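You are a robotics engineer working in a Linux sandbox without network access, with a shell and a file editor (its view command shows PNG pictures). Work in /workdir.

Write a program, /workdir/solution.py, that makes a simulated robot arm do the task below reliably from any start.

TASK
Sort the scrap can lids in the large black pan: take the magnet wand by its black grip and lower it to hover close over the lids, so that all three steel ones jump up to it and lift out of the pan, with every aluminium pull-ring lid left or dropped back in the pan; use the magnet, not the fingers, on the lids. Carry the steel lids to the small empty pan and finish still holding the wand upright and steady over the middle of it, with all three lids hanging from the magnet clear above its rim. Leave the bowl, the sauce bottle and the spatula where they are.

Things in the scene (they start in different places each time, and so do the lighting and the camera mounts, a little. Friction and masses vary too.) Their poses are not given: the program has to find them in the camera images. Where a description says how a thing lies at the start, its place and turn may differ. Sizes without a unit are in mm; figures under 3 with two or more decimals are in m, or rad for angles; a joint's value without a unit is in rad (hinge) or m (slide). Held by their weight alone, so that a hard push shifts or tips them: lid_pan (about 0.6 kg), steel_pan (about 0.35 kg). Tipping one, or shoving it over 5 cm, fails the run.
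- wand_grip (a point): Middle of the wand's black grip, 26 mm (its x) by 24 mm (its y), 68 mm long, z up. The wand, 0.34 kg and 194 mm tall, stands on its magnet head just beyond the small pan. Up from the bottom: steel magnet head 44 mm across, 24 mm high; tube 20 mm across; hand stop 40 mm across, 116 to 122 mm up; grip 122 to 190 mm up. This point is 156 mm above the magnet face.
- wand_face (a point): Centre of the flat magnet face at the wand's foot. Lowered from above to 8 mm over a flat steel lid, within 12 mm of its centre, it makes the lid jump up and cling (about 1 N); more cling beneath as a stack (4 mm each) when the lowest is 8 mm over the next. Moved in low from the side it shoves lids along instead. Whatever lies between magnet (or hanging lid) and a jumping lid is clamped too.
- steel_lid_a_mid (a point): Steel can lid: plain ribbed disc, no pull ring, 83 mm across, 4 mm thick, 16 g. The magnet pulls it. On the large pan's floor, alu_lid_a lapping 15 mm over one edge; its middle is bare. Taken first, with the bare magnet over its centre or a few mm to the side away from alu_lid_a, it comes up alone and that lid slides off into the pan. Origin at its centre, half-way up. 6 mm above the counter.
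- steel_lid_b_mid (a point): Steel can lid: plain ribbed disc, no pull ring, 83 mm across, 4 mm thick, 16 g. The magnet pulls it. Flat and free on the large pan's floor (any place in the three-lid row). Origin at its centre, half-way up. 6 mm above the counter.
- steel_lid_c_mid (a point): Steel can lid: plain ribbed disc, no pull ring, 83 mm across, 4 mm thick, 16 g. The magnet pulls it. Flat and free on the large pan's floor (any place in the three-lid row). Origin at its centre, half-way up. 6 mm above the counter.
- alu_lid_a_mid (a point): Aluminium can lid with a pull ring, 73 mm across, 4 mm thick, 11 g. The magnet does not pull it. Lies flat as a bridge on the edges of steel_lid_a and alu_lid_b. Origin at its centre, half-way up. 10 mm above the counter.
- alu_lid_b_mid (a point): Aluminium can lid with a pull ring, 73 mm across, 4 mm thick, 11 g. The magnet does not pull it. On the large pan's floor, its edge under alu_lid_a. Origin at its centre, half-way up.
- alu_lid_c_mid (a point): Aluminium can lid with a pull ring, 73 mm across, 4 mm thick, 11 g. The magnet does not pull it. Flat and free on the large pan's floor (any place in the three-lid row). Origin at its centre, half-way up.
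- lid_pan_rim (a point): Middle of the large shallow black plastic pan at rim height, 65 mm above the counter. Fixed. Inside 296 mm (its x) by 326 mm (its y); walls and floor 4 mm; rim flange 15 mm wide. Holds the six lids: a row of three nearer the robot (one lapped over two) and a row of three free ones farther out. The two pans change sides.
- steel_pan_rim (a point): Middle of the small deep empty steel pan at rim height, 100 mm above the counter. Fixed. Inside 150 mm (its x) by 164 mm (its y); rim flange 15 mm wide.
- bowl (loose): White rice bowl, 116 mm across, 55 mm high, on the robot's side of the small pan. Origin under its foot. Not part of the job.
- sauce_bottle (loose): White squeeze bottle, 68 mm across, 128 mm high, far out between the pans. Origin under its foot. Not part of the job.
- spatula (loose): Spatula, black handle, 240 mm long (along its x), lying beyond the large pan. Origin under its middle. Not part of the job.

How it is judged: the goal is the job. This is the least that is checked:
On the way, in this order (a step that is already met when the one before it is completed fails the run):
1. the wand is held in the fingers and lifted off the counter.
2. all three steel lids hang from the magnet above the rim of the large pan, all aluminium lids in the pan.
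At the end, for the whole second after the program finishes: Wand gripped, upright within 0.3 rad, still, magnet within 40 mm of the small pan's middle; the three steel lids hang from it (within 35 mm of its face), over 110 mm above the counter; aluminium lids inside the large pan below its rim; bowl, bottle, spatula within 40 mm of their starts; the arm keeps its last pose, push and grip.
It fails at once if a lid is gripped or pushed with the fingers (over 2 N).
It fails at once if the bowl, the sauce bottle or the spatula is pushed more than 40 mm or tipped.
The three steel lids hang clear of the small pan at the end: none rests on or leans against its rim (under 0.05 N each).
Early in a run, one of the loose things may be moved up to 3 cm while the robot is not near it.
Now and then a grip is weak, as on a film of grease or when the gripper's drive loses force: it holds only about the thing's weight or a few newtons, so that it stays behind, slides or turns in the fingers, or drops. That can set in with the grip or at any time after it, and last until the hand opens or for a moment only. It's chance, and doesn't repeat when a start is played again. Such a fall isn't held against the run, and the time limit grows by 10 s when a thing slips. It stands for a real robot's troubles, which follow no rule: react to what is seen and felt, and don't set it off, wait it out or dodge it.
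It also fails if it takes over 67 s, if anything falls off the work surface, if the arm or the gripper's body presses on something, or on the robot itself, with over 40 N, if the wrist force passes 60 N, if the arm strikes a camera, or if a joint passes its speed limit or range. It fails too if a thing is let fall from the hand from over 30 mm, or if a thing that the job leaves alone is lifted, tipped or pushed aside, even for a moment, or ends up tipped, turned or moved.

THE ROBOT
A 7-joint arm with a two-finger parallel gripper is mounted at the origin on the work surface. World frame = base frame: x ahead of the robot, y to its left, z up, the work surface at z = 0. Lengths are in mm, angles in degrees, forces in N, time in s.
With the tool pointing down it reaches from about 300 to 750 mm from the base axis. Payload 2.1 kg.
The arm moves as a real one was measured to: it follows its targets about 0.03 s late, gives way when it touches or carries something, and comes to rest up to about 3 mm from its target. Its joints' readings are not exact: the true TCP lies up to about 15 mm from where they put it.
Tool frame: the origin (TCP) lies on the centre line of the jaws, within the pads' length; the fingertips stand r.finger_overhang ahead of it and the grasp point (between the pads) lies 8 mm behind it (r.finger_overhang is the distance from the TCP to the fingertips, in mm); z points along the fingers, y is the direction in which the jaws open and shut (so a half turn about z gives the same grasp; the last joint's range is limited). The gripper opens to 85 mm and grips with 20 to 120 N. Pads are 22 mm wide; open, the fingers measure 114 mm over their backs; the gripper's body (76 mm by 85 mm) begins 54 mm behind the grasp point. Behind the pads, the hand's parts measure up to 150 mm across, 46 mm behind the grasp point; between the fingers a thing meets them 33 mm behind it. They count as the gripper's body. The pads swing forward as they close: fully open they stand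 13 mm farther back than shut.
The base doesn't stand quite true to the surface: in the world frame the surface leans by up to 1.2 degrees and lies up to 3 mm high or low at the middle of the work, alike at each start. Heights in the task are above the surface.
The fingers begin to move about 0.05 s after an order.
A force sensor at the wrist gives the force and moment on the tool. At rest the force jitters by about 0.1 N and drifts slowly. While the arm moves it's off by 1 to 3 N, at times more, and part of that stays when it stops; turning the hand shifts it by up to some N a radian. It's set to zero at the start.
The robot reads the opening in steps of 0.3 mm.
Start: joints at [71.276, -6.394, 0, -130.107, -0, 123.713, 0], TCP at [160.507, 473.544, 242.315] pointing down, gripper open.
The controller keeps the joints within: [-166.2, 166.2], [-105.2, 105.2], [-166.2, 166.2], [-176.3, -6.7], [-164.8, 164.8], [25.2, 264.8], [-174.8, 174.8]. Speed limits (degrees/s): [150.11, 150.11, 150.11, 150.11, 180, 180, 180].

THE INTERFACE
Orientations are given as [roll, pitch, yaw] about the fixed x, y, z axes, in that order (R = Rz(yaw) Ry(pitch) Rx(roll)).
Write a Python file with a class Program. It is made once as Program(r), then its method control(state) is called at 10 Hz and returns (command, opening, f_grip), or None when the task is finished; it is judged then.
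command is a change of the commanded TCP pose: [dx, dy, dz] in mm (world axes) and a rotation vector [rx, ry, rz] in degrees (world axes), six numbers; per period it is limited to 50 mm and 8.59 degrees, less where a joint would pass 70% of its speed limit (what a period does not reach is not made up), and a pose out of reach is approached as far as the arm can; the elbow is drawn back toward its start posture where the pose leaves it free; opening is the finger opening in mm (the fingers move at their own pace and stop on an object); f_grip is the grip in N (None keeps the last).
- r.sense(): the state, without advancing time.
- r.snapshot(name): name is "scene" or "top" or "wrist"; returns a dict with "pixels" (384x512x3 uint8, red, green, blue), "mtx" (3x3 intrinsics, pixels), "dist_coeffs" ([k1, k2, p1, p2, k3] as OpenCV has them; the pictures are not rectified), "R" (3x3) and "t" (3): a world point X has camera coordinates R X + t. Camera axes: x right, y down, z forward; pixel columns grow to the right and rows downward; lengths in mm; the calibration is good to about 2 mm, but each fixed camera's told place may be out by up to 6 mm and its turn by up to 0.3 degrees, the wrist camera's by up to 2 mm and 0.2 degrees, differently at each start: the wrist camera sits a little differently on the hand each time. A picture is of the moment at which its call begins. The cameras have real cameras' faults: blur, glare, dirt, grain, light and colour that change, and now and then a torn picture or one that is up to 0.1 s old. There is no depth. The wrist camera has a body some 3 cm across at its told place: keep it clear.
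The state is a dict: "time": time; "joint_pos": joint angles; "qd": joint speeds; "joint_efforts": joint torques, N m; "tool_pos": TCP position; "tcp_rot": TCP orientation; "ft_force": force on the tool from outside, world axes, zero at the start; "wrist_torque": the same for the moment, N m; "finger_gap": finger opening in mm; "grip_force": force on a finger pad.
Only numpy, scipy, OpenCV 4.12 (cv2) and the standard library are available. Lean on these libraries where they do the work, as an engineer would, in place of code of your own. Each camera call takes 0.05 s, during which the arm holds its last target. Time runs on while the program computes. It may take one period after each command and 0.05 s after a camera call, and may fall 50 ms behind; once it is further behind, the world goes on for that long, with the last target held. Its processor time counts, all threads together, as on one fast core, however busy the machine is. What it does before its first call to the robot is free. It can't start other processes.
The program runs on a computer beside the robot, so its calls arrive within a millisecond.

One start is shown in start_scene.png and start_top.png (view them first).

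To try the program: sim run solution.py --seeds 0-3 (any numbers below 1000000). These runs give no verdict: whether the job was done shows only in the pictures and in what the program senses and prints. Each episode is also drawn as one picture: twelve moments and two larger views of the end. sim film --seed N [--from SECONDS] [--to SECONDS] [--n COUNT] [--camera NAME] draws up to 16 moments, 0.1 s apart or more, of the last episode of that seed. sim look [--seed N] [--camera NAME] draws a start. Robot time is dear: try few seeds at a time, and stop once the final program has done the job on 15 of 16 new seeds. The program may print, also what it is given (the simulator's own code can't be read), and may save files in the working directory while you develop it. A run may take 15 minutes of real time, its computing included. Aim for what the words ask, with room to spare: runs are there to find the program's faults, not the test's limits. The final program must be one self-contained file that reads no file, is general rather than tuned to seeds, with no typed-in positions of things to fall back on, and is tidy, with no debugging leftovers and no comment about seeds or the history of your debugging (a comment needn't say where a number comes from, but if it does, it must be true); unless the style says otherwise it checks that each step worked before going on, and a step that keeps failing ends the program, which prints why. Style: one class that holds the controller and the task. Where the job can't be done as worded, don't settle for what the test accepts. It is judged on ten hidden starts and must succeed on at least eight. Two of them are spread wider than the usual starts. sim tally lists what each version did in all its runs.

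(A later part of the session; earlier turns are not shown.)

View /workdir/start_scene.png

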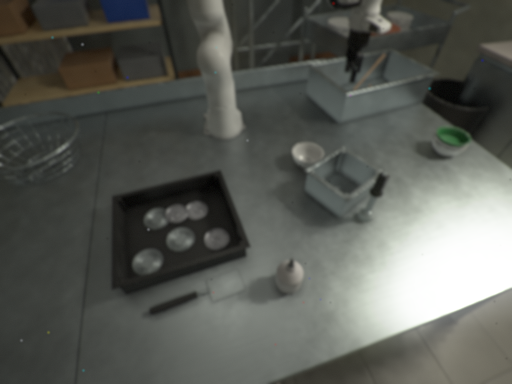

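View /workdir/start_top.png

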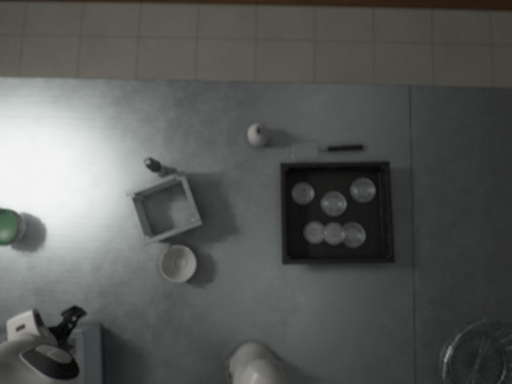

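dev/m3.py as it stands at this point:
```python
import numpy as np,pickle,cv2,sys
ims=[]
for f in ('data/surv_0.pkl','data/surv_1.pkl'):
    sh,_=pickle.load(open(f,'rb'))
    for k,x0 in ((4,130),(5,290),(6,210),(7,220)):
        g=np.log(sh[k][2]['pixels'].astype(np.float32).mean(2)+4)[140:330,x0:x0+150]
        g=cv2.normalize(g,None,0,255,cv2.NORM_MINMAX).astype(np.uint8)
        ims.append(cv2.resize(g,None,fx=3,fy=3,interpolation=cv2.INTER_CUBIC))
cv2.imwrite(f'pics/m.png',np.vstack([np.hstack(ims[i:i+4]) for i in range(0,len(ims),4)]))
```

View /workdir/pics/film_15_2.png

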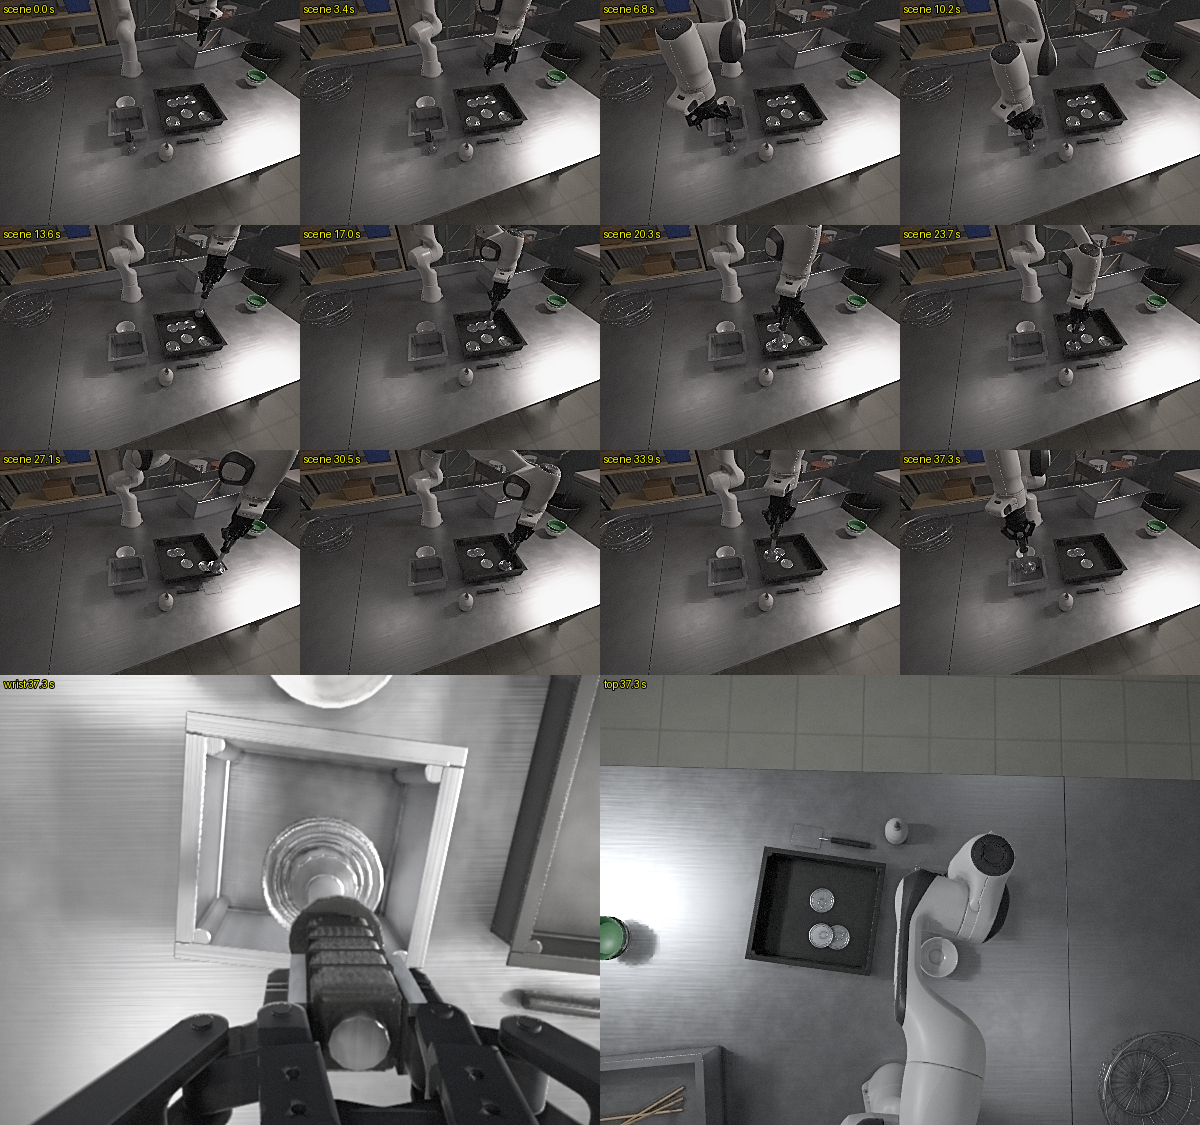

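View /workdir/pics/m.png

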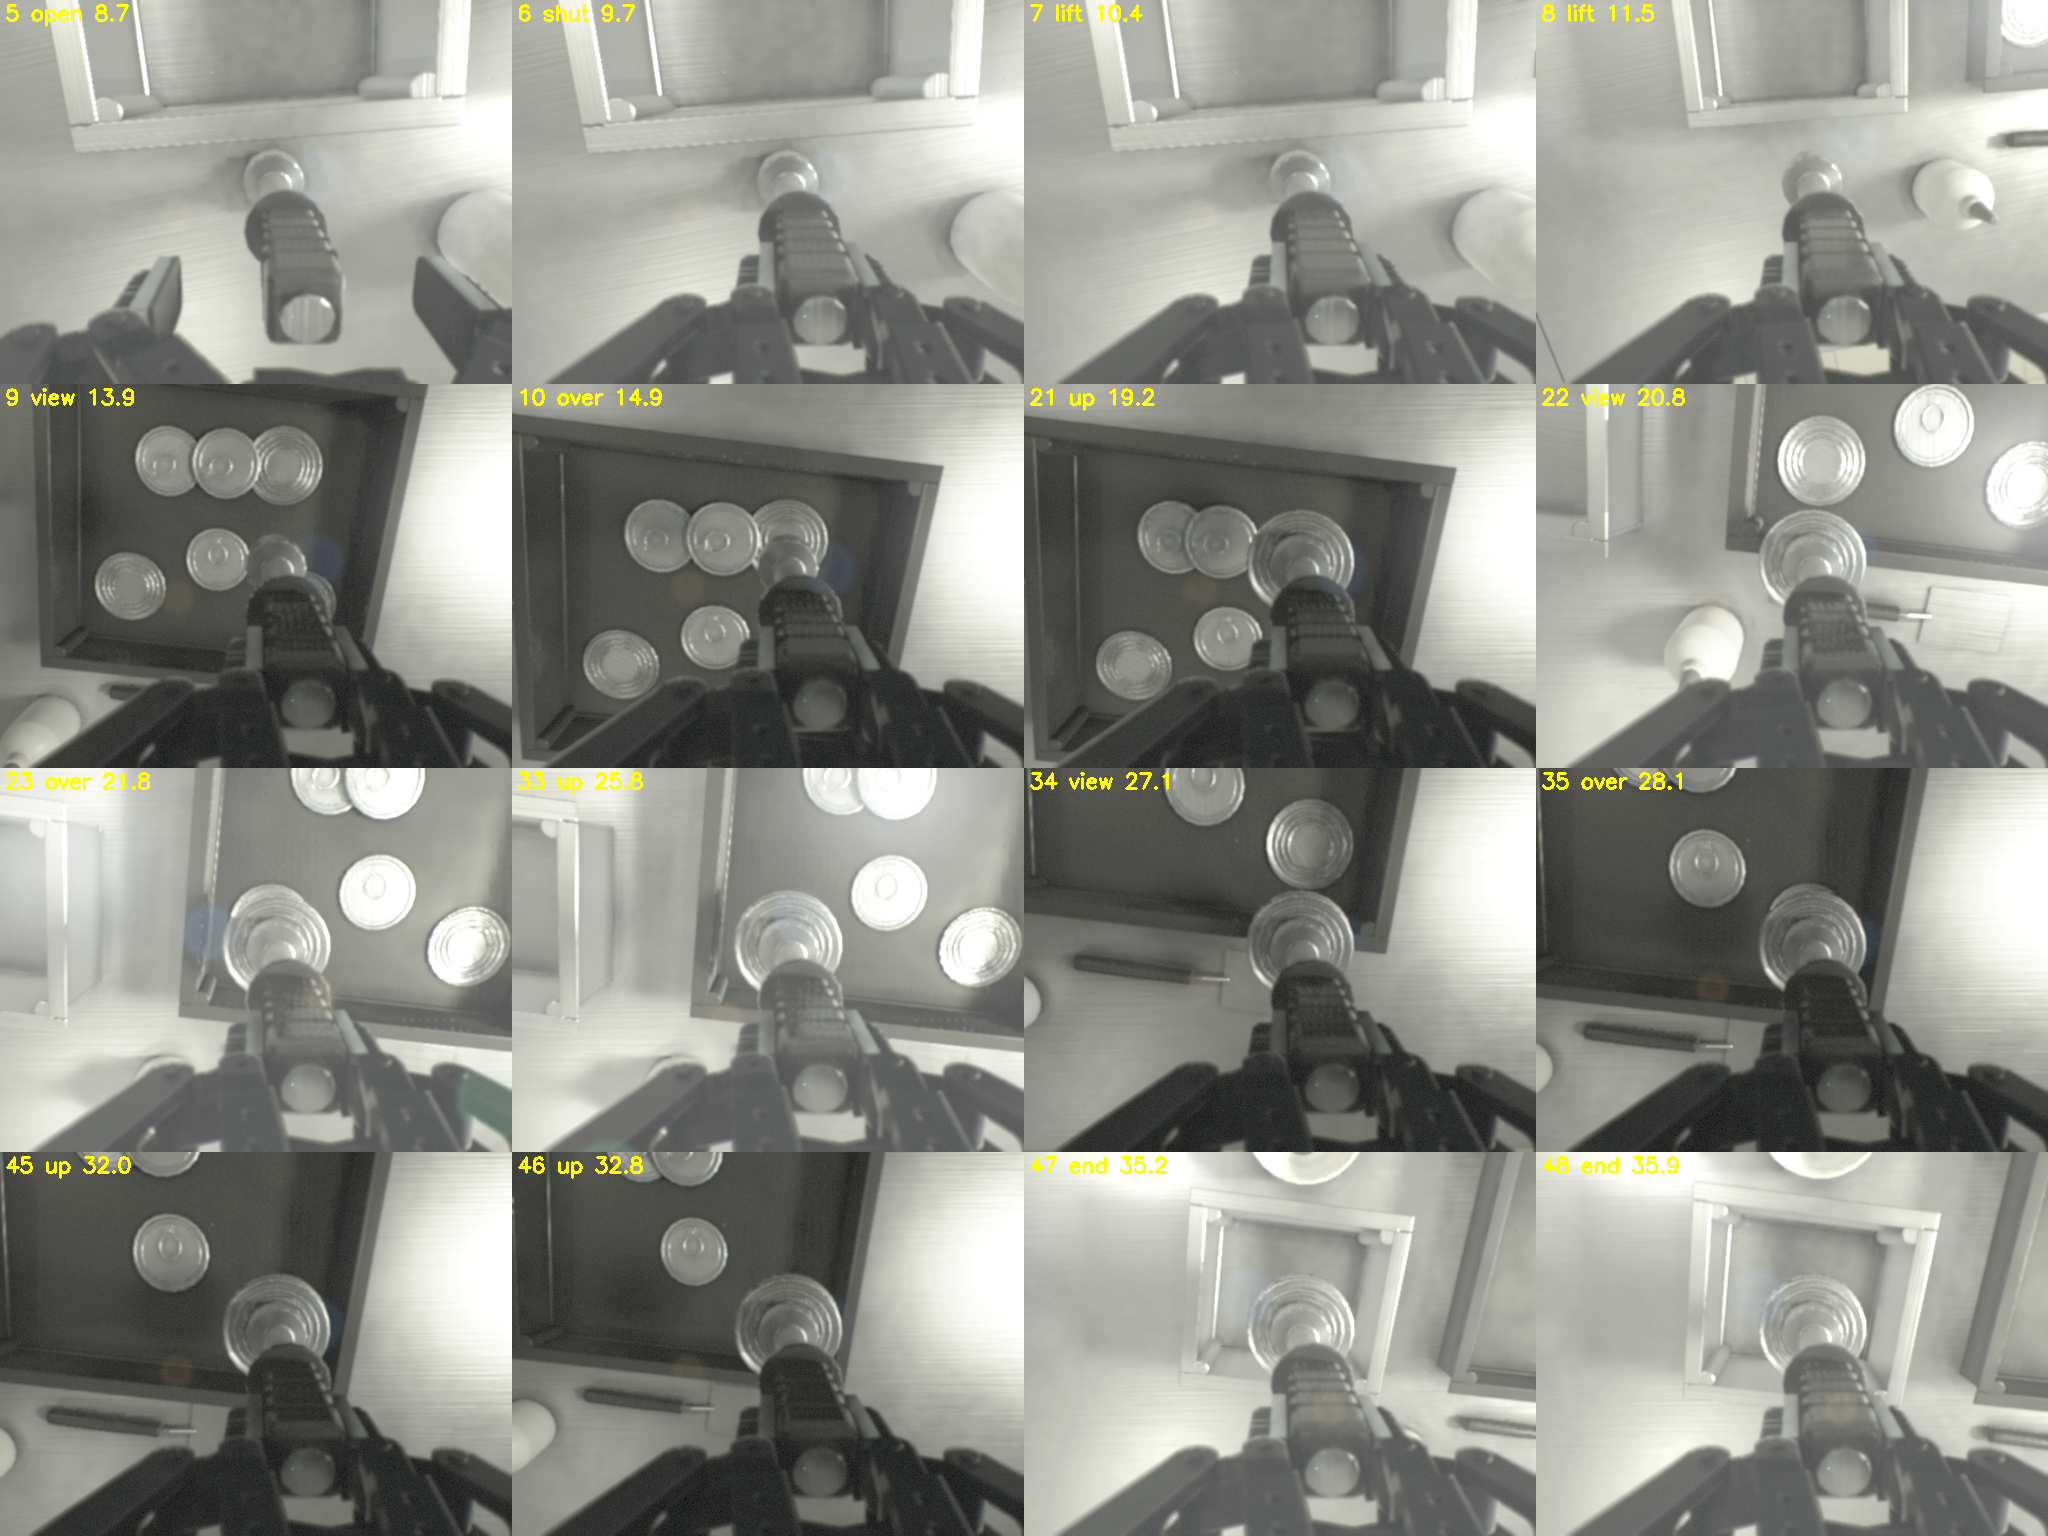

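```bash
cd /workdir; cat > dev/a1.py <<'E'
exec(open('dev/lib.py').read())
sh,log=pickle.load(open('data/pick_0.pkl','rb'))
ims=[]
for i,(n,st,x) in enumerate(sh):
    v=View([x]); p=st['tool_pos']
    if i>=5:
        z=p[2]+30
        c,q=fit_circle(v,p[:2],z,8,2.5)
        s='%d %s cap %s %.2f'%(i,n,c-np.r_[p[:2],0],q)
        c,q=fit_circle(v,p[:2],p[2]-166,41.5,4)
        s+=' lid %s %.2f'%(c-np.r_[p[:2],0],q)
        print(s, st['finger_gap'])
    if n[0]=='d': ims.append(cv2.resize(x['pixels'][110:250,205:345,::-1],None,fx=1.5,fy=1.5)); cv2.putText(ims[-1],n,(5,20),0,0.7,(0,255,255),2)
while len(ims)%10: ims.append(ims[0]*0)
cv2.imwrite(f'pics/m.png',np.vstack([np.hstack(ims[i:i+10]) for i in range(0,len(ims),10)]))
E
python3 dev/a1.py
```

View /workdir/pics/m.png

```text
5 open cap [-0.42 -0.15  7.95] 0.91 lid [-2.1   2.29 42.35] 0.30 85.11999999999999
6 shut cap [0.05 0.2  7.86] 0.89 lid [ 0.62  0.65 41.86] 0.34 23.24
7 lift cap [0.19 0.14 7.87] 0.89 lid [ 0.28  1.04 41.55] 0.31 23.24
8 lift cap [0.16 0.11 7.92] 0.90 lid [ 0.64  0.58 41.05] 0.34 23.24
9 view cap [0.02 0.04 7.96] 0.72 lid [ 1.2   0.67 41.04] 0.38 23.24
10 over cap [0.2  0.19 8.03] 0.67 lid [ 1.23 -1.28 40.75] 0.37 23.24
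11 d cap [0.25 0.05 7.99] 0.72 lid [-0.73 -1.59 40.04] 0.54 23.24
12 d18 cap [0.28 0.2  7.99] 0.74 lid [-1.12 -2.02 40.01] 0.53 23.24
13 d16 cap [0.24 0.13 7.94] 0.70 lid [-0.76 -2.04 40.09] 0.53 23.24
14 d14 cap [0.35 0.06 7.97] 0.73 lid [-0.26 -1.91 40.39] 0.57 23.24
15 d12 cap [0.31 0.19 7.99] 0.81 lid [-0.13 -1.79 40.47] 0.61 23.24
16 d10 cap [0.21 0.06 7.94] 0.69 lid [ 0.38 -1.64 40.82] 0.60 23.24
17 d8 cap [0.27 0.11 7.96] 0.71 lid [ 0.94 -1.58 41.08] 0.54 23.24
18 d6 cap [0.14 0.12 8.  ] 0.74 lid [ 1.54 -1.35 41.39] 0.54 23.24
19 d4 cap [0.23 0.08 7.97] 0.79 lid [ 1.73 -1.24 41.45] 0.56 23.24
20 d2 cap [0.33 0.15 7.94] 0.76 lid [ 1.98 -1.39 41.67] 0.54 23.24
21 up cap [0.37 0.17 8.07] 0.62 lid [ 1.82 -0.62 41.4 ] 0.66 23.24
22 view cap [0.14 0.08 7.96] 0.88 lid [ 1.68  0.43 41.42] 0.60 23.24
23 over cap [0.29 0.06 7.93] 0.90 lid [ 2.07  0.5  41.71] 0.57 23.24
24 d cap [0.08 0.02 7.95] 0.89 lid [ 2.13  0.13 41.65] 0.62 23.24
25 d18 cap [0.28 0.13 7.9 ] 0.93 lid [ 1.58  0.07 41.63] 0.64 23.24
26 d16 cap [0.23 0.05 7.94] 0.86 lid [ 1.54  0.28 41.62] 0.64 23.24
27 d14 cap [ 0.25 -0.    7.91] 0.87 lid [ 1.56  0.29 41.65] 0.64 23.24
28 d12 cap [0.24 0.03 7.95] 0.87 lid [ 1.51  0.33 41.63] 0.62 23.24
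29 d10 cap [0.36 0.08 7.9 ] 0.94 lid [ 1.5   0.36 41.63] 0.59 23.24
30 d8 cap [0.34 0.06 7.95] 0.86 lid [ 1.51  0.38 41.61] 0.54 23.24
31 d6 cap [0.26 0.03 7.95] 0.91 lid [ 1.42  0.35 41.65] 0.56 23.24
32 d4 cap [0.33 0.04 7.95] 0.93 lid [ 1.28  0.4  41.67] 0.57 23.24
33 up cap [0.36 0.08 7.92] 0.89 lid [ 0.17 -0.19 42.39] 0.49 23.24
34 view cap [0.02 0.14 7.93] 0.74 lid [-0.15 -0.52 41.75] 0.51 23.24
35 over cap [0.15 0.09 7.99] 0.71 lid [ 1.76 -0.27 41.45] 0.56 23.24
36 d cap [0.07 0.03 7.93] 0.76 lid [ 0.09 -0.69 41.9 ] 0.47 23.24
37 d18 cap [0.14 0.1  7.95] 0.72 lid [-0.61 -1.03 41.89] 0.39 23.24
38 d16 cap [0.03 0.02 8.02] 0.69 lid [-0.14 -0.77 41.9 ] 0.49 23.24
39 d14 cap [0.06 0.08 7.92] 0.64 lid [ 1.51 -0.56 41.59] 0.52 23.24
40 d12 cap [0.23 0.2  8.02] 0.77 lid [-0.48 -1.09 41.75] 0.52 23.24
41 d10 cap [0.12 0.19 7.92] 0.71 lid [ 1.26 -0.46 41.55] 0.57 23.24
42 d8 cap [0.14 0.12 7.84] 0.79 lid [ 1.8  -0.55 41.52] 0.61 23.24
43 d6 cap [0.07 0.03 7.93] 0.73 lid [ 0.06 -0.92 41.91] 0.40 23.24
44 d4 cap [ 0.13 -0.04  8.01] 0.71 lid [-0.42 -0.87 41.97] 0.46 23.24
45 up cap [0.23 0.1  7.89] 0.80 lid [ 0.52 -0.25 41.74] 0.48 23.24
46 up cap [0.1  0.01 8.04] 0.68 lid [ 0.97 -0.38 41.72] 0.52 23.24
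47 end cap [0.22 0.16 7.92] 0.90 lid [ 1.45  0.21 41.51] 0.54 23.24
48 end cap [0.22 0.2  7.92] 0.89 lid [ 1.42  0.29 41.59] 0.57 23.24
```

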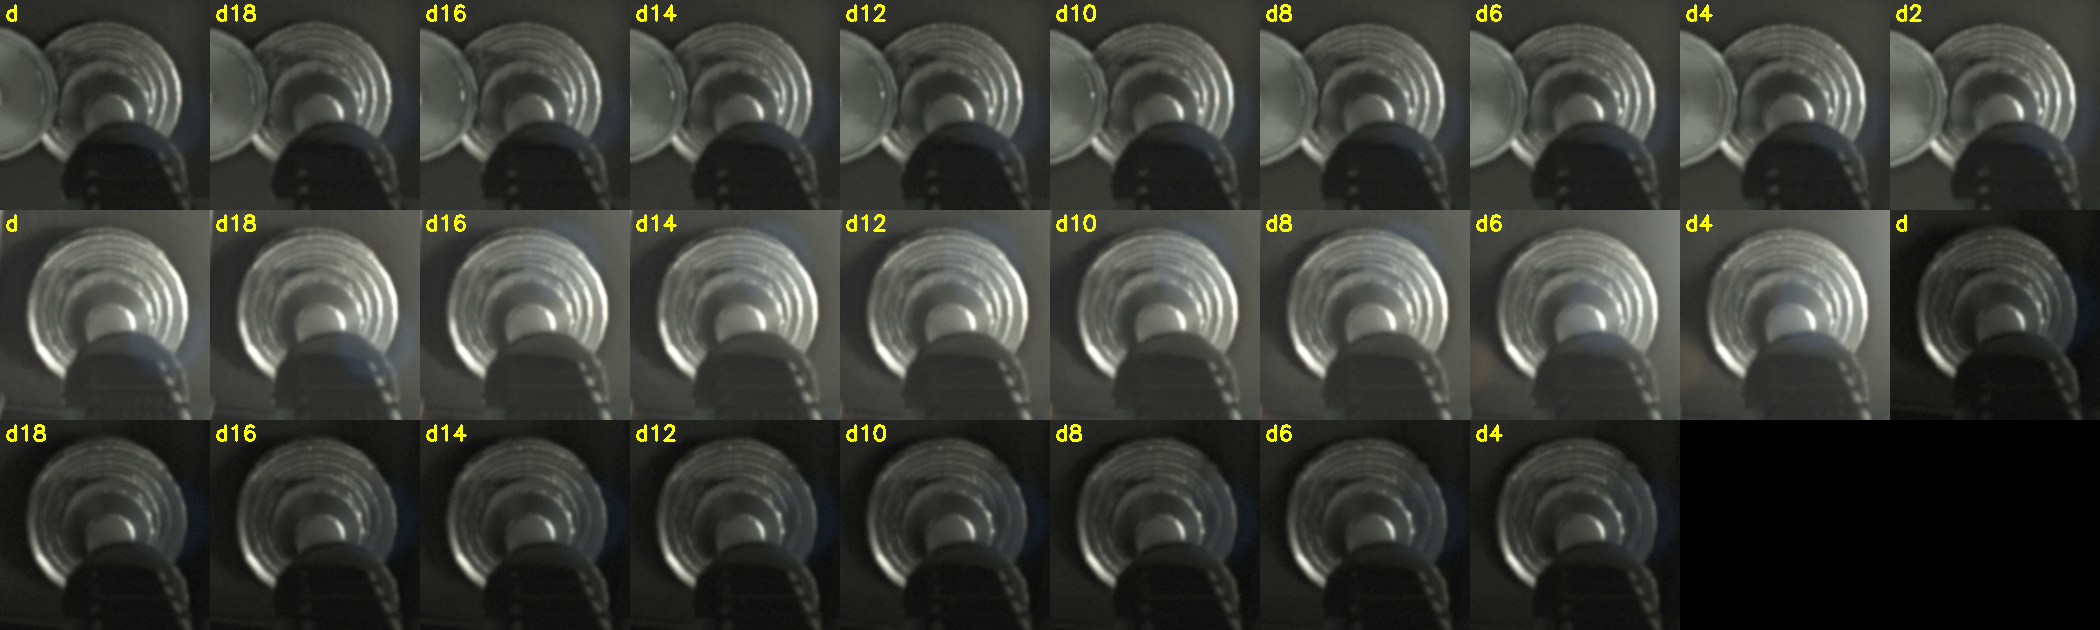

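```bash
cd /workdir; cat > solution.py <<'E'
"""Lift the three steel lids out of the large pan with the magnet wand and hold them over the small pan.

The fixed cameras give the layout. Everything the hand has to reach is then measured with the wrist
camera, which shares the errors of the joint readings. Lengths are in mm, angles in degrees.
"""
from types import SimpleNamespace

import cv2
import numpy as np
from scipy.ndimage import gaussian_filter1d
from scipy.optimize import least_squares
from scipy.spatial.transform import Rotation

# The things
LARGE_RIM, LARGE_EDGES = 65.0, [(163.0, 178.0)]             # rim height, half sizes of the flange's edges
SMALL_RIM, SMALL_EDGES = 100.0, [(75.0, 82.0), (90.0, 97.0)]
FLOOR = 4.0
LID_THICK, STEEL_RADIUS, ALU_RADIUS = 4.0, 41.5, 36.5
LID_MID = FLOOR + LID_THICK / 2
WAND_HEIGHT, CAP_RADIUS = 194.0, 8.0                        # the cap is the bright disc on top of the grip

# The grasp
OPEN, GRIP_FORCE = 85.0, 80.0
GRASP_DEPTH = 30.0                                          # TCP below the cap
HANG = WAND_HEIGHT - GRASP_DEPTH                            # magnet face below the TCP
GAP_RANGE = (20.0, 29.0)                                    # finger gap on the flats of the grip
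SLIP_LIMIT = 2.0                                            # apparent shift of the cap in the hand

# Heights of the magnet face above the counter, and its gap over a lid
WORK_HEIGHT, CARRY_HEIGHT, FINAL_HEIGHT = 75.0, 160.0, 134.0
HOVER_GAP = 8.0

PERIOD, TRIES = 0.1, 4
UP = np.array([0.0, 0.0, 1.0])


def turn(yaw):
    """The 2x2 matrix of a turn about z."""
    return Rotation.from_euler("z", yaw, degrees=True).as_matrix()[:2, :2]


def distance(a, b):
    """Horizontal distance between two points."""
    return float(np.linalg.norm(a[:2] - b[:2]))


def project(view, points):
    pixels = (points @ view.R.T + view.t) @ view.K.T
    return (pixels[..., :2] / pixels[..., 2:]).astype(np.float32)


def sample(view, image, xy, z):
    """Image values at a 2-D array of places on the level plane at height z."""
    uv = project(view, np.dstack([xy, np.full(xy.shape[:2], z)]))
    return cv2.remap(image, uv, None, cv2.INTER_CUBIC, borderMode=cv2.BORDER_REPLICATE)


def plane_grid(centre, half, step, yaw=0.0):
    """World xy of a grid about centre; rows run along its x and columns along its y."""
    axes = [np.arange(-h, h + step / 2, step) for h in half]
    return np.dstack(np.meshgrid(*axes, indexing="ij")) @ turn(yaw).T + centre[:2]


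def on_level(view, point, z):
    """Where the line of sight through point meets height z."""
    return view.eye + (point - view.eye) * (z - view.eye[2]) / (point[2] - view.eye[2])


def triangulate(views, points):
    """The point nearest to the lines of sight, and its largest distance from them."""
    rays = [(p - v.eye) / np.linalg.norm(p - v.eye) for v, p in zip(views, points)]
    across = [np.eye(3) - np.outer(d, d) for d in rays]
    point = np.linalg.solve(sum(across), sum(m @ v.eye for m, v in zip(across, views)))
    return point, max(np.linalg.norm(m @ (point - v.eye)) for m, v in zip(across, views))


def find_rim(view, centre, half, step, z, edges, yaws, allowed, dark=False):
    """Best place and turn for a rectangular rim whose four sides all show as straight edges."""
    best = SimpleNamespace(score=0.0)
    for yaw in yaws:
        grid = plane_grid(centre, half, step, yaw)
        plan = sample(view, view.log, grid, z)
        score = 1.0
        for axis in (0, 1):
            window = [1, 1]
            window[axis] = int(1.8 * edges[0][1 - axis] / step) | 1
            slope = cv2.blur(cv2.Sobel(plan, cv2.CV_32F, axis, 1 - axis), window) / (8 * step)
            for side in (-1, 1):
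                outward = [side * np.roll(slope, -side * round(e[axis] / step), axis) for e in edges]
                score = score * (1e-3 + sum(np.maximum(s, 0) if dark else np.abs(s) for s in outward))
        score = score ** 0.25 * allowed(grid)
        peak = np.unravel_index(score.argmax(), score.shape)
        if score[peak] > best.score:
            best = SimpleNamespace(score=score[peak], xy=grid[peak], yaw=float(yaw))
    return best


def find_grip(views, centre, half):
    """The place where every view shows a slim dark upright at the height of the wand's grip."""
    grid = plane_grid(centre, half, 3.0)
    kernel = cv2.getStructuringElement(cv2.MORPH_ELLIPSE, (21, 21))
    score = 1.0
    for view in views:
        dark = cv2.morphologyEx(view.log, cv2.MORPH_BLACKHAT, kernel)
        score = score * np.mean([sample(view, dark, grid, z) for z in np.linspace(130, 182, 5)], axis=0)
    return grid[np.unravel_index(score.argmax(), score.shape)]


def fit_circle(view, xy, z, radius, span):
    """Refine a circle (x, y, radius) on its bright-to-dark edge, which lies within span of the guess."""
    angles = np.linspace(0, 2 * np.pi, 90, endpoint=False)
    spokes = np.c_[np.cos(angles), np.sin(angles)]
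    circle = np.r_[xy, radius]
    for reach in (span, 0.6 * span):
        places = circle[:2] + spokes[:, None] * (circle[2] + np.linspace(-reach, reach, 41))[:, None]
        fall = -gaussian_filter1d(sample(view, view.gray, places, z), 1.5, axis=1, order=1)
        peak, strength = fall.argmax(axis=1), fall.max(axis=1)
        clear = (peak > 1) & (peak < 39) & (strength > 0.2 * np.median(strength))
        if clear.sum() < 15:
            break
        edge = places[clear, peak[clear]]
        circle = least_squares(lambda c: np.linalg.norm(edge - c[:2], axis=1) - c[2], circle,
                               loss="cauchy", f_scale=reach / 8).x
    return circle


def find_discs(view, grid, z, radii, count, least):
    """Up to count bright discs on the plane at height z, the best first.

    A disc's score is the share of its outline along which the picture gets darker outward.
    """
    step = np.linalg.norm(grid[0, 1] - grid[0, 0])
    plan = cv2.GaussianBlur(sample(view, view.log, grid, z), (0, 0), 0.8)
    slopes = np.array([cv2.Sobel(plan, cv2.CV_32F, axis, 1 - axis) / 8 for axis in (0, 1)])
    slopes /= np.linalg.norm(slopes, axis=0) + 0.05
    scores = []
    for radius in radii:
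        size = int(radius / step) + 3
        offsets = np.mgrid[-size:size + 1, -size:size + 1]
        reach = np.linalg.norm(offsets, axis=0) + 1e-6
        ring = np.exp(-(reach - radius / step) ** 2)
        scores.append(-sum(cv2.filter2D(s, -1, ring / ring.sum() * o / reach, borderType=cv2.BORDER_CONSTANT)
                           for s, o in zip(slopes, offsets)))
    score, size = np.max(scores, axis=0), np.argmax(scores, axis=0)
    discs = []
    while len(discs) < count and score.max() > least:
        peak = np.unravel_index(score.argmax(), score.shape)
        radius = radii[size[peak]]
        x, y, fitted = fit_circle(view, grid[peak], z, radius, 2.4 * step + 0.3)
        discs.append(SimpleNamespace(at=np.array([x, y, z]), radius=fitted, score=float(score[peak])))
        score[np.linalg.norm(grid - grid[peak], axis=2) < 0.6 * radius] = 0
    return discs


def find_lids(view, pan, z):
    """The lids seen in the large pan, told apart by their diameter."""
    grid = plane_grid(pan.xy, (170, 185), 1.25, pan.yaw)
    lids = find_discs(view, grid, z, np.arange(35.0, 44.0), 7, 0.42)
    for lid in lids:
        lid.steel = lid.radius > (STEEL_RADIUS + ALU_RADIUS) / 2 + 0.3
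    return lids


def find_caps(view, near, half, count=1, radii=(7.0, 7.5, 8.0, 8.5, 9.0)):
    """Discs that look like the wand's cap, within half of the point near."""
    return find_discs(view, plane_grid(near, (half + 10, half + 10), 0.5), near[2], radii, count, 0.4)


def grip_yaw(views, cap):
    """The turn of the grip's flats, within +-45 degrees, from its dark outline about the cap."""
    along = np.linspace(-7, 7, 15)

    def contrast(yaw, half):
        strips = np.stack([np.c_[np.full(15, half + d), along] for d in (-0.8, 0.8)])
        sides = [sample(v, v.log, strips @ turn(yaw + quarter).T + cap[:2], cap[2] - 4)
                 for v in views for quarter in (0, 90, 180, 270)]
        return sum(max(0.0, np.mean(outer - inner)) for inner, outer in sides)

    return max(range(-45, 45, 3), key=lambda yaw: max(contrast(yaw, half) for half in (11.0, 12.0)))


class Program:
    """The task is written as generators that yield one motion command for each control period."""

    def __init__(self, r):
        self.r = r
        self.state = r.sense()
        self.opening = OPEN
        self.pos = np.array(self.state["tool_pos"])         # the commanded pose
        self.rot = Rotation.from_euler("xyz", self.state["tcp_rot"], degrees=True)
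        self.yaw = self.state["tcp_rot"][2]
        self.large = self.small = None                      # the pans: xy, yaw, counter height
        self.todo = []                                      # middles of the steel lids left in the pan
        self.stack = 0                                      # lids on the magnet
        self.hold = None                                    # how the wand sat in the hand when it was gripped
        self.rest = None                                    # a level place where the wand can be stood
        self.slips = 0
        self.steps = self.task()

    def control(self, state):
        self.state = state
        if self.hold and state["finger_gap"] < GAP_RANGE[0]:
            self.steps = self.resume(self.pick_up_dropped())
        try:
            command = next(self.steps, None)
        except RuntimeError as reason:
            print(f"Stopped at {state['time']:.1f} s: {reason}")
            return None
        return None if command is None else (command, self.opening, GRIP_FORCE)

    # Motion

    def wait(self, seconds):
        for _ in range(round(seconds / PERIOD)):
            yield np.zeros(6)

    def move(self, target, yaw=None, speed=450.0, accel=1400.0, touch=None):
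        """Minimum-jerk move with the tool down. Stops, returning True, if the upward force grows by touch."""
        self.yaw = self.yaw if yaw is None else yaw
        rot = Rotation.from_euler("xyz", [180, 0, self.yaw], degrees=True)
        shift, twist = target - self.pos, (rot * self.rot.inv()).as_rotvec(degrees=True)
        length, angle = np.linalg.norm(shift), np.linalg.norm(twist)
        seconds = max(1.875 * length / speed, np.sqrt(5.8 * length / accel), angle / 40, np.sqrt(angle / 70), 0.1)
        s = np.linspace(0, 1, int(np.ceil(seconds / PERIOD)) + 1)
        force = self.state["ft_force"][2]
        for share in np.diff(s ** 3 * (10 - 15 * s + 6 * s * s)):
            self.pos = self.pos + share * shift
            self.rot = Rotation.from_rotvec(share * twist, degrees=True) * self.rot
            yield share * np.r_[shift, twist]
            if touch and self.state["ft_force"][2] - force > touch:
                return True
        return False

    def reach(self, target, yaw=None):
        """Move and come to rest, making up any part of the move that the arm's limits cut off."""
        for _ in range(2):
            yield from self.move(target, yaw)
            yield from self.wait(0.2)
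            rot = Rotation.from_euler("xyz", self.state["tcp_rot"], degrees=True)
            if np.linalg.norm(self.state["tool_pos"] - target) < 5 and (rot * self.rot.inv()).magnitude() < 0.02:
                return
            self.pos, self.rot = np.array(self.state["tool_pos"]), rot

    def lower(self, z, margin, touch):
        """Go straight down to z, the last margin slowly. Returns True if stopped by a touch."""
        if self.pos[2] > z + margin + 1:
            if (yield from self.move(np.r_[self.pos[:2], z + margin], speed=150, accel=700, touch=touch + 4)):
                return True
        yield from self.wait(0.1)
        force = self.state["ft_force"][2]
        while self.pos[2] > z + 0.01:
            step = -min(2.0, self.pos[2] - z) * UP
            self.pos = self.pos + step
            yield np.r_[step, 0, 0, 0]
            if self.state["ft_force"][2] - force > touch:
                return True
        return False

    def rise(self, z):
        if self.pos[2] < z - 1:
            yield from self.move(np.r_[self.pos[:2], z], speed=250, accel=800)

    # Seeing

    def look(self, camera="wrist", frames=1):
        """An undistorted grey picture with its camera; the median of several frames thins out their faults."""
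        shots = [self.r.snapshot(camera) for _ in range(frames)]
        K, R, t = (np.array(shots[frames // 2][key], float) for key in ("mtx", "R", "t"))
        gray = np.median([s["pixels"].mean(axis=2, dtype=np.float32) for s in shots], axis=0)
        gray = cv2.undistort(gray, K, np.array(shots[0]["dist_coeffs"], float))
        black = 2 + 0.06 * np.median(gray[::4, ::4])
        log = np.log(cv2.GaussianBlur(gray, (0, 0), 0.7) + black)
        return SimpleNamespace(K=K, R=R, t=t, eye=-R.T @ t, gray=gray, log=log)

    def stereo(self, target, yaw, baseline):
        """Two wrist views from either side of target, the nearer side first."""
        side = np.r_[turn(yaw) @ [0, baseline / 2], 0]
        views = []
        for place in sorted([target + side, target - side], key=lambda p: distance(p, self.pos)):
            yield from self.reach(place, yaw)
            yield from self.wait(0.1)
            views.append(self.look(frames=3))
        return views

    def find_layout(self):
        """Find both pans with the fixed cameras and return the wand's rough place."""
        top, scene = self.look("top", 3), self.look("scene", 3)
        ahead = np.array([500.0, 0.0])

        def in_reach(grid):
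            return (grid[..., 0] > 280) & (np.linalg.norm(grid, axis=2) < 750)

        def beside_large(grid):
            return in_reach(grid) & (np.linalg.norm(grid - self.large.xy, axis=2) > 250)

        self.large = find_rim(top, ahead, (480, 620), 5.0, LARGE_RIM, LARGE_EDGES, range(-36, 37, 3), in_reach, True)
        self.small = find_rim(top, ahead, (450, 600), 3.75, SMALL_RIM, SMALL_EDGES, range(-60, 61, 5), beside_large)
        if self.large.score < 0.012 or self.small.score < 0.02:
            raise RuntimeError("the two pans are not both seen")
        return find_grip((top, scene), self.small.xy + [130, 0], (90, 140))

    def survey_lids(self):
        """Measure the six lids and list the steel ones, the lapped one first."""
        pan = self.large
        for attempt in range(TRIES):
            spot = pan.xy + turn(pan.yaw) @ [25 + 10 * (-1) ** attempt * attempt, 15]
            views = yield from self.stereo(np.r_[spot, 310 + 15 * attempt], pan.yaw, 150)
            first, second = (find_lids(view, pan, LID_MID) for view in views)
            lids = []
            for a in first:
                for b in (b for b in second if distance(a.at, b.at) < 12):
                    at, miss = triangulate(views, [a.at, b.at])
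                    scale = (views[0].eye[2] - at[2]) / (views[0].eye[2] - LID_MID)
                    if miss < 2.5:
                        lids.append(SimpleNamespace(at=at, radius=scale * (a.radius + b.radius) / 2))
            lids = sorted(lids[:6], key=lambda lid: -lid.radius)
            if len(lids) == 6 and lids[2].radius - lids[3].radius > 2:
                break
        else:
            raise RuntimeError("three steel and three aluminium lids are not told apart")
        steel, alu = [lid.at for lid in lids[:3]], [lid.at for lid in lids[3:]]
        pan.counter = np.mean(steel, axis=0)[2] - LID_MID
        lapped = min(steel, key=lambda s: min(distance(s, a) for a in alu))
        self.todo = sorted(steel, key=lambda s: distance(s, lapped))

    def locate_wand(self, near, half):
        """The cap's place and the grip's turn, if the wand stands within half of the cap's guessed place."""
        heading = np.degrees(np.arctan2(near[1], near[0]))
        yield from self.rise(near[2] + 60)
        views = yield from self.stereo(near + np.r_[turn(heading) @ [0, 15], 70], heading, 70)
        first, second = (find_caps(view, near, half, 3) for view in views)
        for a, b in sorted(((a, b) for a in first for b in second), key=lambda p: -p[0].score - p[1].score):
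            cap, miss = triangulate(views, [a.at, b.at])
            radius = (a.radius + b.radius) / 2 * (views[0].eye[2] - cap[2]) / (views[0].eye[2] - near[2])
            if miss < 1.5 and abs(cap[2] - near[2]) < 25 and abs(radius - CAP_RADIUS) < 1:
                return cap, (grip_yaw(views, cap) - heading + 45) % 90 - 45 + heading
        return None

    def cap_shift(self):
        """How far the cap seems to have moved in the hand since it was gripped; None if it is not seen."""
        view = self.look()
        view.R, view.t, view.eye = self.hold.view.R, self.hold.view.t, self.hold.view.eye
        caps = find_caps(view, self.hold.cap, 20, radii=(6.0, 7.0, 8.0))
        return distance(caps[0].at, self.hold.cap) if caps else None

    def slipped(self):
        """Whether two pictures running show that the wand has moved in the fingers."""
        return all((self.cap_shift() or 0) > SLIP_LIMIT for _ in range(2))

    # The wand

    def take_wand(self, near, half):
        """Grip the standing wand from above and lift it a little. Returns the place where it stood."""
        for attempt in range(TRIES):
            found = yield from self.locate_wand(near, half)
            if found is None:
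                half += 25
                continue
            near, yaw = found
            yield from self.reach(near + 30 * UP, yaw)
            caps = find_caps(self.look(), near, 8)
            if not caps:
                continue
            near = caps[0].at
            yield from self.move(near + 30 * UP)
            blocked = yield from self.move(near - GRASP_DEPTH * UP, speed=150, touch=8)
            if not blocked and (yield from self.grip_and_lift(near)):
                self.rest = near - WAND_HEIGHT * UP
                return
            yield from self.release()
        raise RuntimeError("the wand is not found standing, or does not stay in the fingers")

    def grip_and_lift(self, cap):
        """Close on the grip and check that the wand comes up with the hand; if not, go back down."""
        yield from self.wait(0.1)
        force = self.state["ft_force"][2]
        self.opening = 0.0
        yield from self.wait(0.8)
        view = self.look(frames=3)
        caps = find_caps(view, cap, 8)
        if not GAP_RANGE[0] < self.state["finger_gap"] < GAP_RANGE[1]:
            return False
        self.hold = SimpleNamespace(view=view, cap=caps[0].at if caps else cap)
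        z = self.pos[2]
        yield from self.rise(z + 15)
        yield from self.wait(0.2)
        if force - self.state["ft_force"][2] > 1.5 and not self.slipped():
            return True
        print(f"{self.state['time']:.1f} s: the wand did not come up with the hand")
        yield from self.lower(z, 15, 8)
        return False

    def release(self):
        self.hold = None
        self.opening = OPEN
        yield from self.wait(0.5)

    def count_slip(self, what):
        print(f"{self.state['time']:.1f} s: the wand {what}")
        self.slips += 1
        if self.slips > TRIES:
            raise RuntimeError("the wand keeps slipping")

    def regrip(self):
        """Stand the wand on its resting place, let go and take it afresh."""
        self.count_slip("has slid in the fingers")
        slide = min(2 * (self.cap_shift() or 20), 45)
        yield from self.move(np.r_[self.rest[:2], self.pos[2]])
        touched = yield from self.lower(self.rest[2] + HANG - 8, slide + 14, 5)
        if not touched and self.state["ft_force"][2] < -2:
            raise RuntimeError("no support is felt under the wand")
        yield from self.release()
        yield from self.take_wand(self.rest + WAND_HEIGHT * UP, 25)

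    def pick_up_dropped(self):
        self.count_slip("has dropped")
        near = np.r_[self.pos[:2], WAND_HEIGHT + FLOOR + LID_THICK * self.stack]
        self.hold = None
        yield from self.release()
        yield from self.take_wand(near, 70)

    def resume(self, recovery):
        yield from recovery
        yield from self.sort_lids()

    def check_grip(self):
        """Regrip if the wand has slid. Returns True if that was needed."""
        if not self.slipped():
            return False
        yield from self.regrip()
        return True

    def in_large_pan(self, xy):
        return bool(np.all(np.abs((xy[:2] - self.large.xy) @ turn(self.large.yaw)) < [135, 150]))

    def carry(self, xy, z, rest):
        """Bring the magnet face to (xy, z), over the rims unless the way stays inside the large pan.

        rest is where the wand may be stood, should it be found to have slid on arrival.
        """
        while True:
            inside = self.in_large_pan(self.pos) and self.in_large_pan(xy)
            level = z if inside else max(z, CARRY_HEIGHT)
            if distance(self.pos, xy) > 30:
                yield from self.rise(level + HANG)
                if (yield from self.check_grip()):
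                    continue
                yield from self.move(np.r_[xy[:2], level + HANG], self.large.yaw, speed=400, accel=900)
                self.rest = rest
                if (yield from self.check_grip()):
                    continue
            yield from self.reach(np.r_[xy[:2], z + HANG])
            if not (yield from self.check_grip()):
                return

    # The lids

    def inspect(self, place):
        """Hold the wand beside place. Returns the point to aim at on the steel lid there, or None."""
        pan = self.large
        x, y = (place[:2] - pan.xy) @ turn(pan.yaw)
        aside = -np.sign(y if abs(y) > 40 else place[1])
        spot = pan.xy + turn(pan.yaw) @ [np.clip(x, -70, 70), np.clip(y + 110 * aside, -100, 100)]
        rest = self.rest if self.in_large_pan(self.rest) else place + (self.stack + 0.5) * LID_THICK * UP
        yield from self.carry(spot, pan.counter + WORK_HEIGHT, rest)
        view = self.look(frames=3)
        magnet = on_level(view, self.pos - HANG * UP, place[2])
        lids = [lid for lid in find_lids(view, pan, place[2]) if distance(lid.at, magnet) > 30]
        steel = [lid.at for lid in lids if lid.steel and distance(lid.at, place) < 45]
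        if not steel:
            return None
        aim = steel[0]
        for lid in lids:
            if not lid.steel and distance(lid.at, steel[0]) < STEEL_RADIUS + ALU_RADIUS - 3:
                aim = aim + 4 * (steel[0] - lid.at) / distance(lid.at, steel[0])
        return aim

    def collect(self, place):
        """Hover over the steel lid at place until it is seen to have left the pan's floor."""
        aim = yield from self.inspect(place)
        aim = place if aim is None else aim
        for attempt in range(TRIES):
            level = aim + (self.stack + 0.5) * LID_THICK * UP
            yield from self.carry(aim, self.large.counter + WORK_HEIGHT, level)
            yield from self.lower(level[2] + HANG + HOVER_GAP - 3 * attempt, 10, 2)
            yield from self.wait(0.3)
            aim = yield from self.inspect(place)
            if aim is None:
                self.stack += 1
                return
        raise RuntimeError("a steel lid does not come up to the magnet")

    def present(self):
        """Carry the lids over the small pan, centre on its rim and come down to the final height."""
        pan = self.small
        rest = np.r_[pan.xy, pan.counter + FLOOR + self.stack * LID_THICK]
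        yield from self.carry(pan.xy, pan.counter + CARRY_HEIGHT, rest)
        rim = find_rim(self.look(frames=3), pan.xy, (140, 140), 1.5, pan.counter + SMALL_RIM, SMALL_EDGES,
                       pan.yaw + np.arange(-6, 7, 1.5), lambda grid: np.linalg.norm(grid - pan.xy, axis=2) < 35)
        pan.xy = rim.xy
        yield from self.carry(pan.xy, pan.counter + FINAL_HEIGHT, rest)

    def sort_lids(self):
        while self.todo:
            yield from self.collect(self.todo[0])
            self.todo.pop(0)
        yield from self.present()
        lids = find_lids(self.look("top", 3), self.large, LID_MID)
        print([(round(lid.radius, 1), round(lid.score, 2)) for lid in lids])
        print(f"Done at {self.state['time']:.1f} s")

    def task(self):
        wand = self.find_layout()
        yield from self.move(self.pos + 50 * UP)
        yield from self.survey_lids()
        yield from self.take_wand(np.r_[wand, WAND_HEIGHT], 55)
        self.small.xy = self.small.xy + np.clip(self.rest[:2] - wand, -15, 15)
        self.small.counter = self.rest[2]
        yield from self.sort_lids()
E
cat > dev/hook.py <<'E'

# ---- development wrapper ----
import pickle, os, time as _time
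np.set_printoptions(precision=1, suppress=True, linewidth=200)
_Base = Program
class _R:
    def __init__(s, r, shots): s.r=r; s.shots=shots; s.tag=''
    def sense(s): return s.r.sense()
    def snapshot(s, c):
        import sys
        f=sys._getframe(1)
        while f.f_code.co_name in ('look','<listcomp>'): f=f.f_back
        st=s.r.sense(); x=s.r.snapshot(c); s.shots.append((c[0]+'_'+f.f_code.co_name,st,x)); return x
def _wrap(name, fmt):
    f=globals()[name]
    def g(*a,**k):
        o=f(*a,**k); _P[0].notes.append('%.1f %s %s'%(_P[0].state['time'],name,fmt(o))); return o
    globals()[name]=g
_P=[None]
_wrap('find_rim',lambda o:'%.3f %s %s'%(o.score,o.xy,o.yaw))
_wrap('find_grip',str); _wrap('grip_yaw',str)
_wrap('triangulate',lambda o:'%s %.2f'%o)
_wrap('find_discs',lambda o:' | '.join('%s r%.1f s%.2f'%(d.at[:2],d.radius,d.score) for d in o))
class Program(_Base):
    def __init__(s, r):
        s.shots=[]; s.log=[]; s.notes=[]; _P[0]=s; s.name='%d_%d'%(_time.time()*10%1e7,os.getpid())
        _Base.__init__(s,_R(r,s.shots))
    def save(s):
        pickle.dump((s.shots,s.log,s.notes),open('/workdir/data/run_%s.pkl'%s.name,'wb'))
        open('/workdir/data/run_%s.txt'%s.name,'w').write('\n'.join(s.notes)+'\n')
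    def lower(s,z,m,t):
        o=yield from _Base.lower(s,z,m,t)
        s.notes.append('%.1f lower to %.1f: touched %s at %.1f'%(s.state['time'],z,o,s.state['tool_pos'][2]))
        if o: print(s.notes[-1])
        if TOUCH and t==2 and not o:
            yield from s.wait(0.2)
            o2=yield from _Base.lower(s,z-14,14,t); print('gap was %.1f'%(z-s.state['tool_pos'][2]),o2)
        return o
    def control(s, st):
        s.log.append(dict(st,cmd=s.pos.copy(),hold=bool(s.hold)))
        if len(s.log)==1: print('log',s.name)
        try: o=_Base.control(s,st)
        except Exception:
            s.save(); raise
        if o is None or (st['time']>66 and len(s.log)%30==0): s.save()
        return o
E
(cat solution.py dev/hook.py; echo "TOUCH=True") > dev/t.py; sim run dev/t.py --seeds 0-1,3 || sim run dev/t.py --seeds 0-1
```

```text
seed 0: ran (50.93 s, 1.03 s of it while the program computed)
  peaks (forces smoothed over 0.04 s; joint_speed as a share of its limit): {'wrist_N': 6.42, 'joint_speed': 0.42}
  printed:
    log 2226800_12283
    11.9 s: the wand did not come up with the hand
    gap was 4.3 True
    gap was 4.9 True
    gap was 4.5 True
    [(np.float64(36.9), 0.64), (np.float64(37.1), 0.56), (np.float64(36.6), 0.49)]
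    Done at 49.3 s
seed 1: ran (42.93 s, 1.12 s of it while the program computed)
  peaks (forces smoothed over 0.04 s; joint_speed as a share of its limit): {'wrist_N': 7.21, 'joint_speed': 0.42}
  printed:
    log 2226800_12286
    gap was 3.7 True
    gap was 3.3 True
    gap was 5.3 True
    [(np.float64(36.6), 0.65), (np.float64(34.2), 0.52), (np.float64(36.3), 0.44)]
    Done at 41.3 s
seed 3: ran (44.46 s, 1.16 s of it while the program computed)
  peaks (forces smoothed over 0.04 s; joint_speed as a share of its limit): {'wrist_N': 6.65, 'joint_speed': 0.38}
  printed:
    log 2226800_12284
    gap was 6.6 True
    gap was 6.3 True
    gap was 4.7 True
    [(np.float64(36.8), 0.68), (np.float64(37.0), 0.52), (np.float64(34.3), 0.51)]
    Done at 42.8 s
seed 0 drawn, picture: /workdir/pics/film_18_0.png
seed 1 drawn, picture: /workdir/pics/film_18_1.png
seed 3 drawn, picture: /workdir/pics/film_18_3.png
3 run
```

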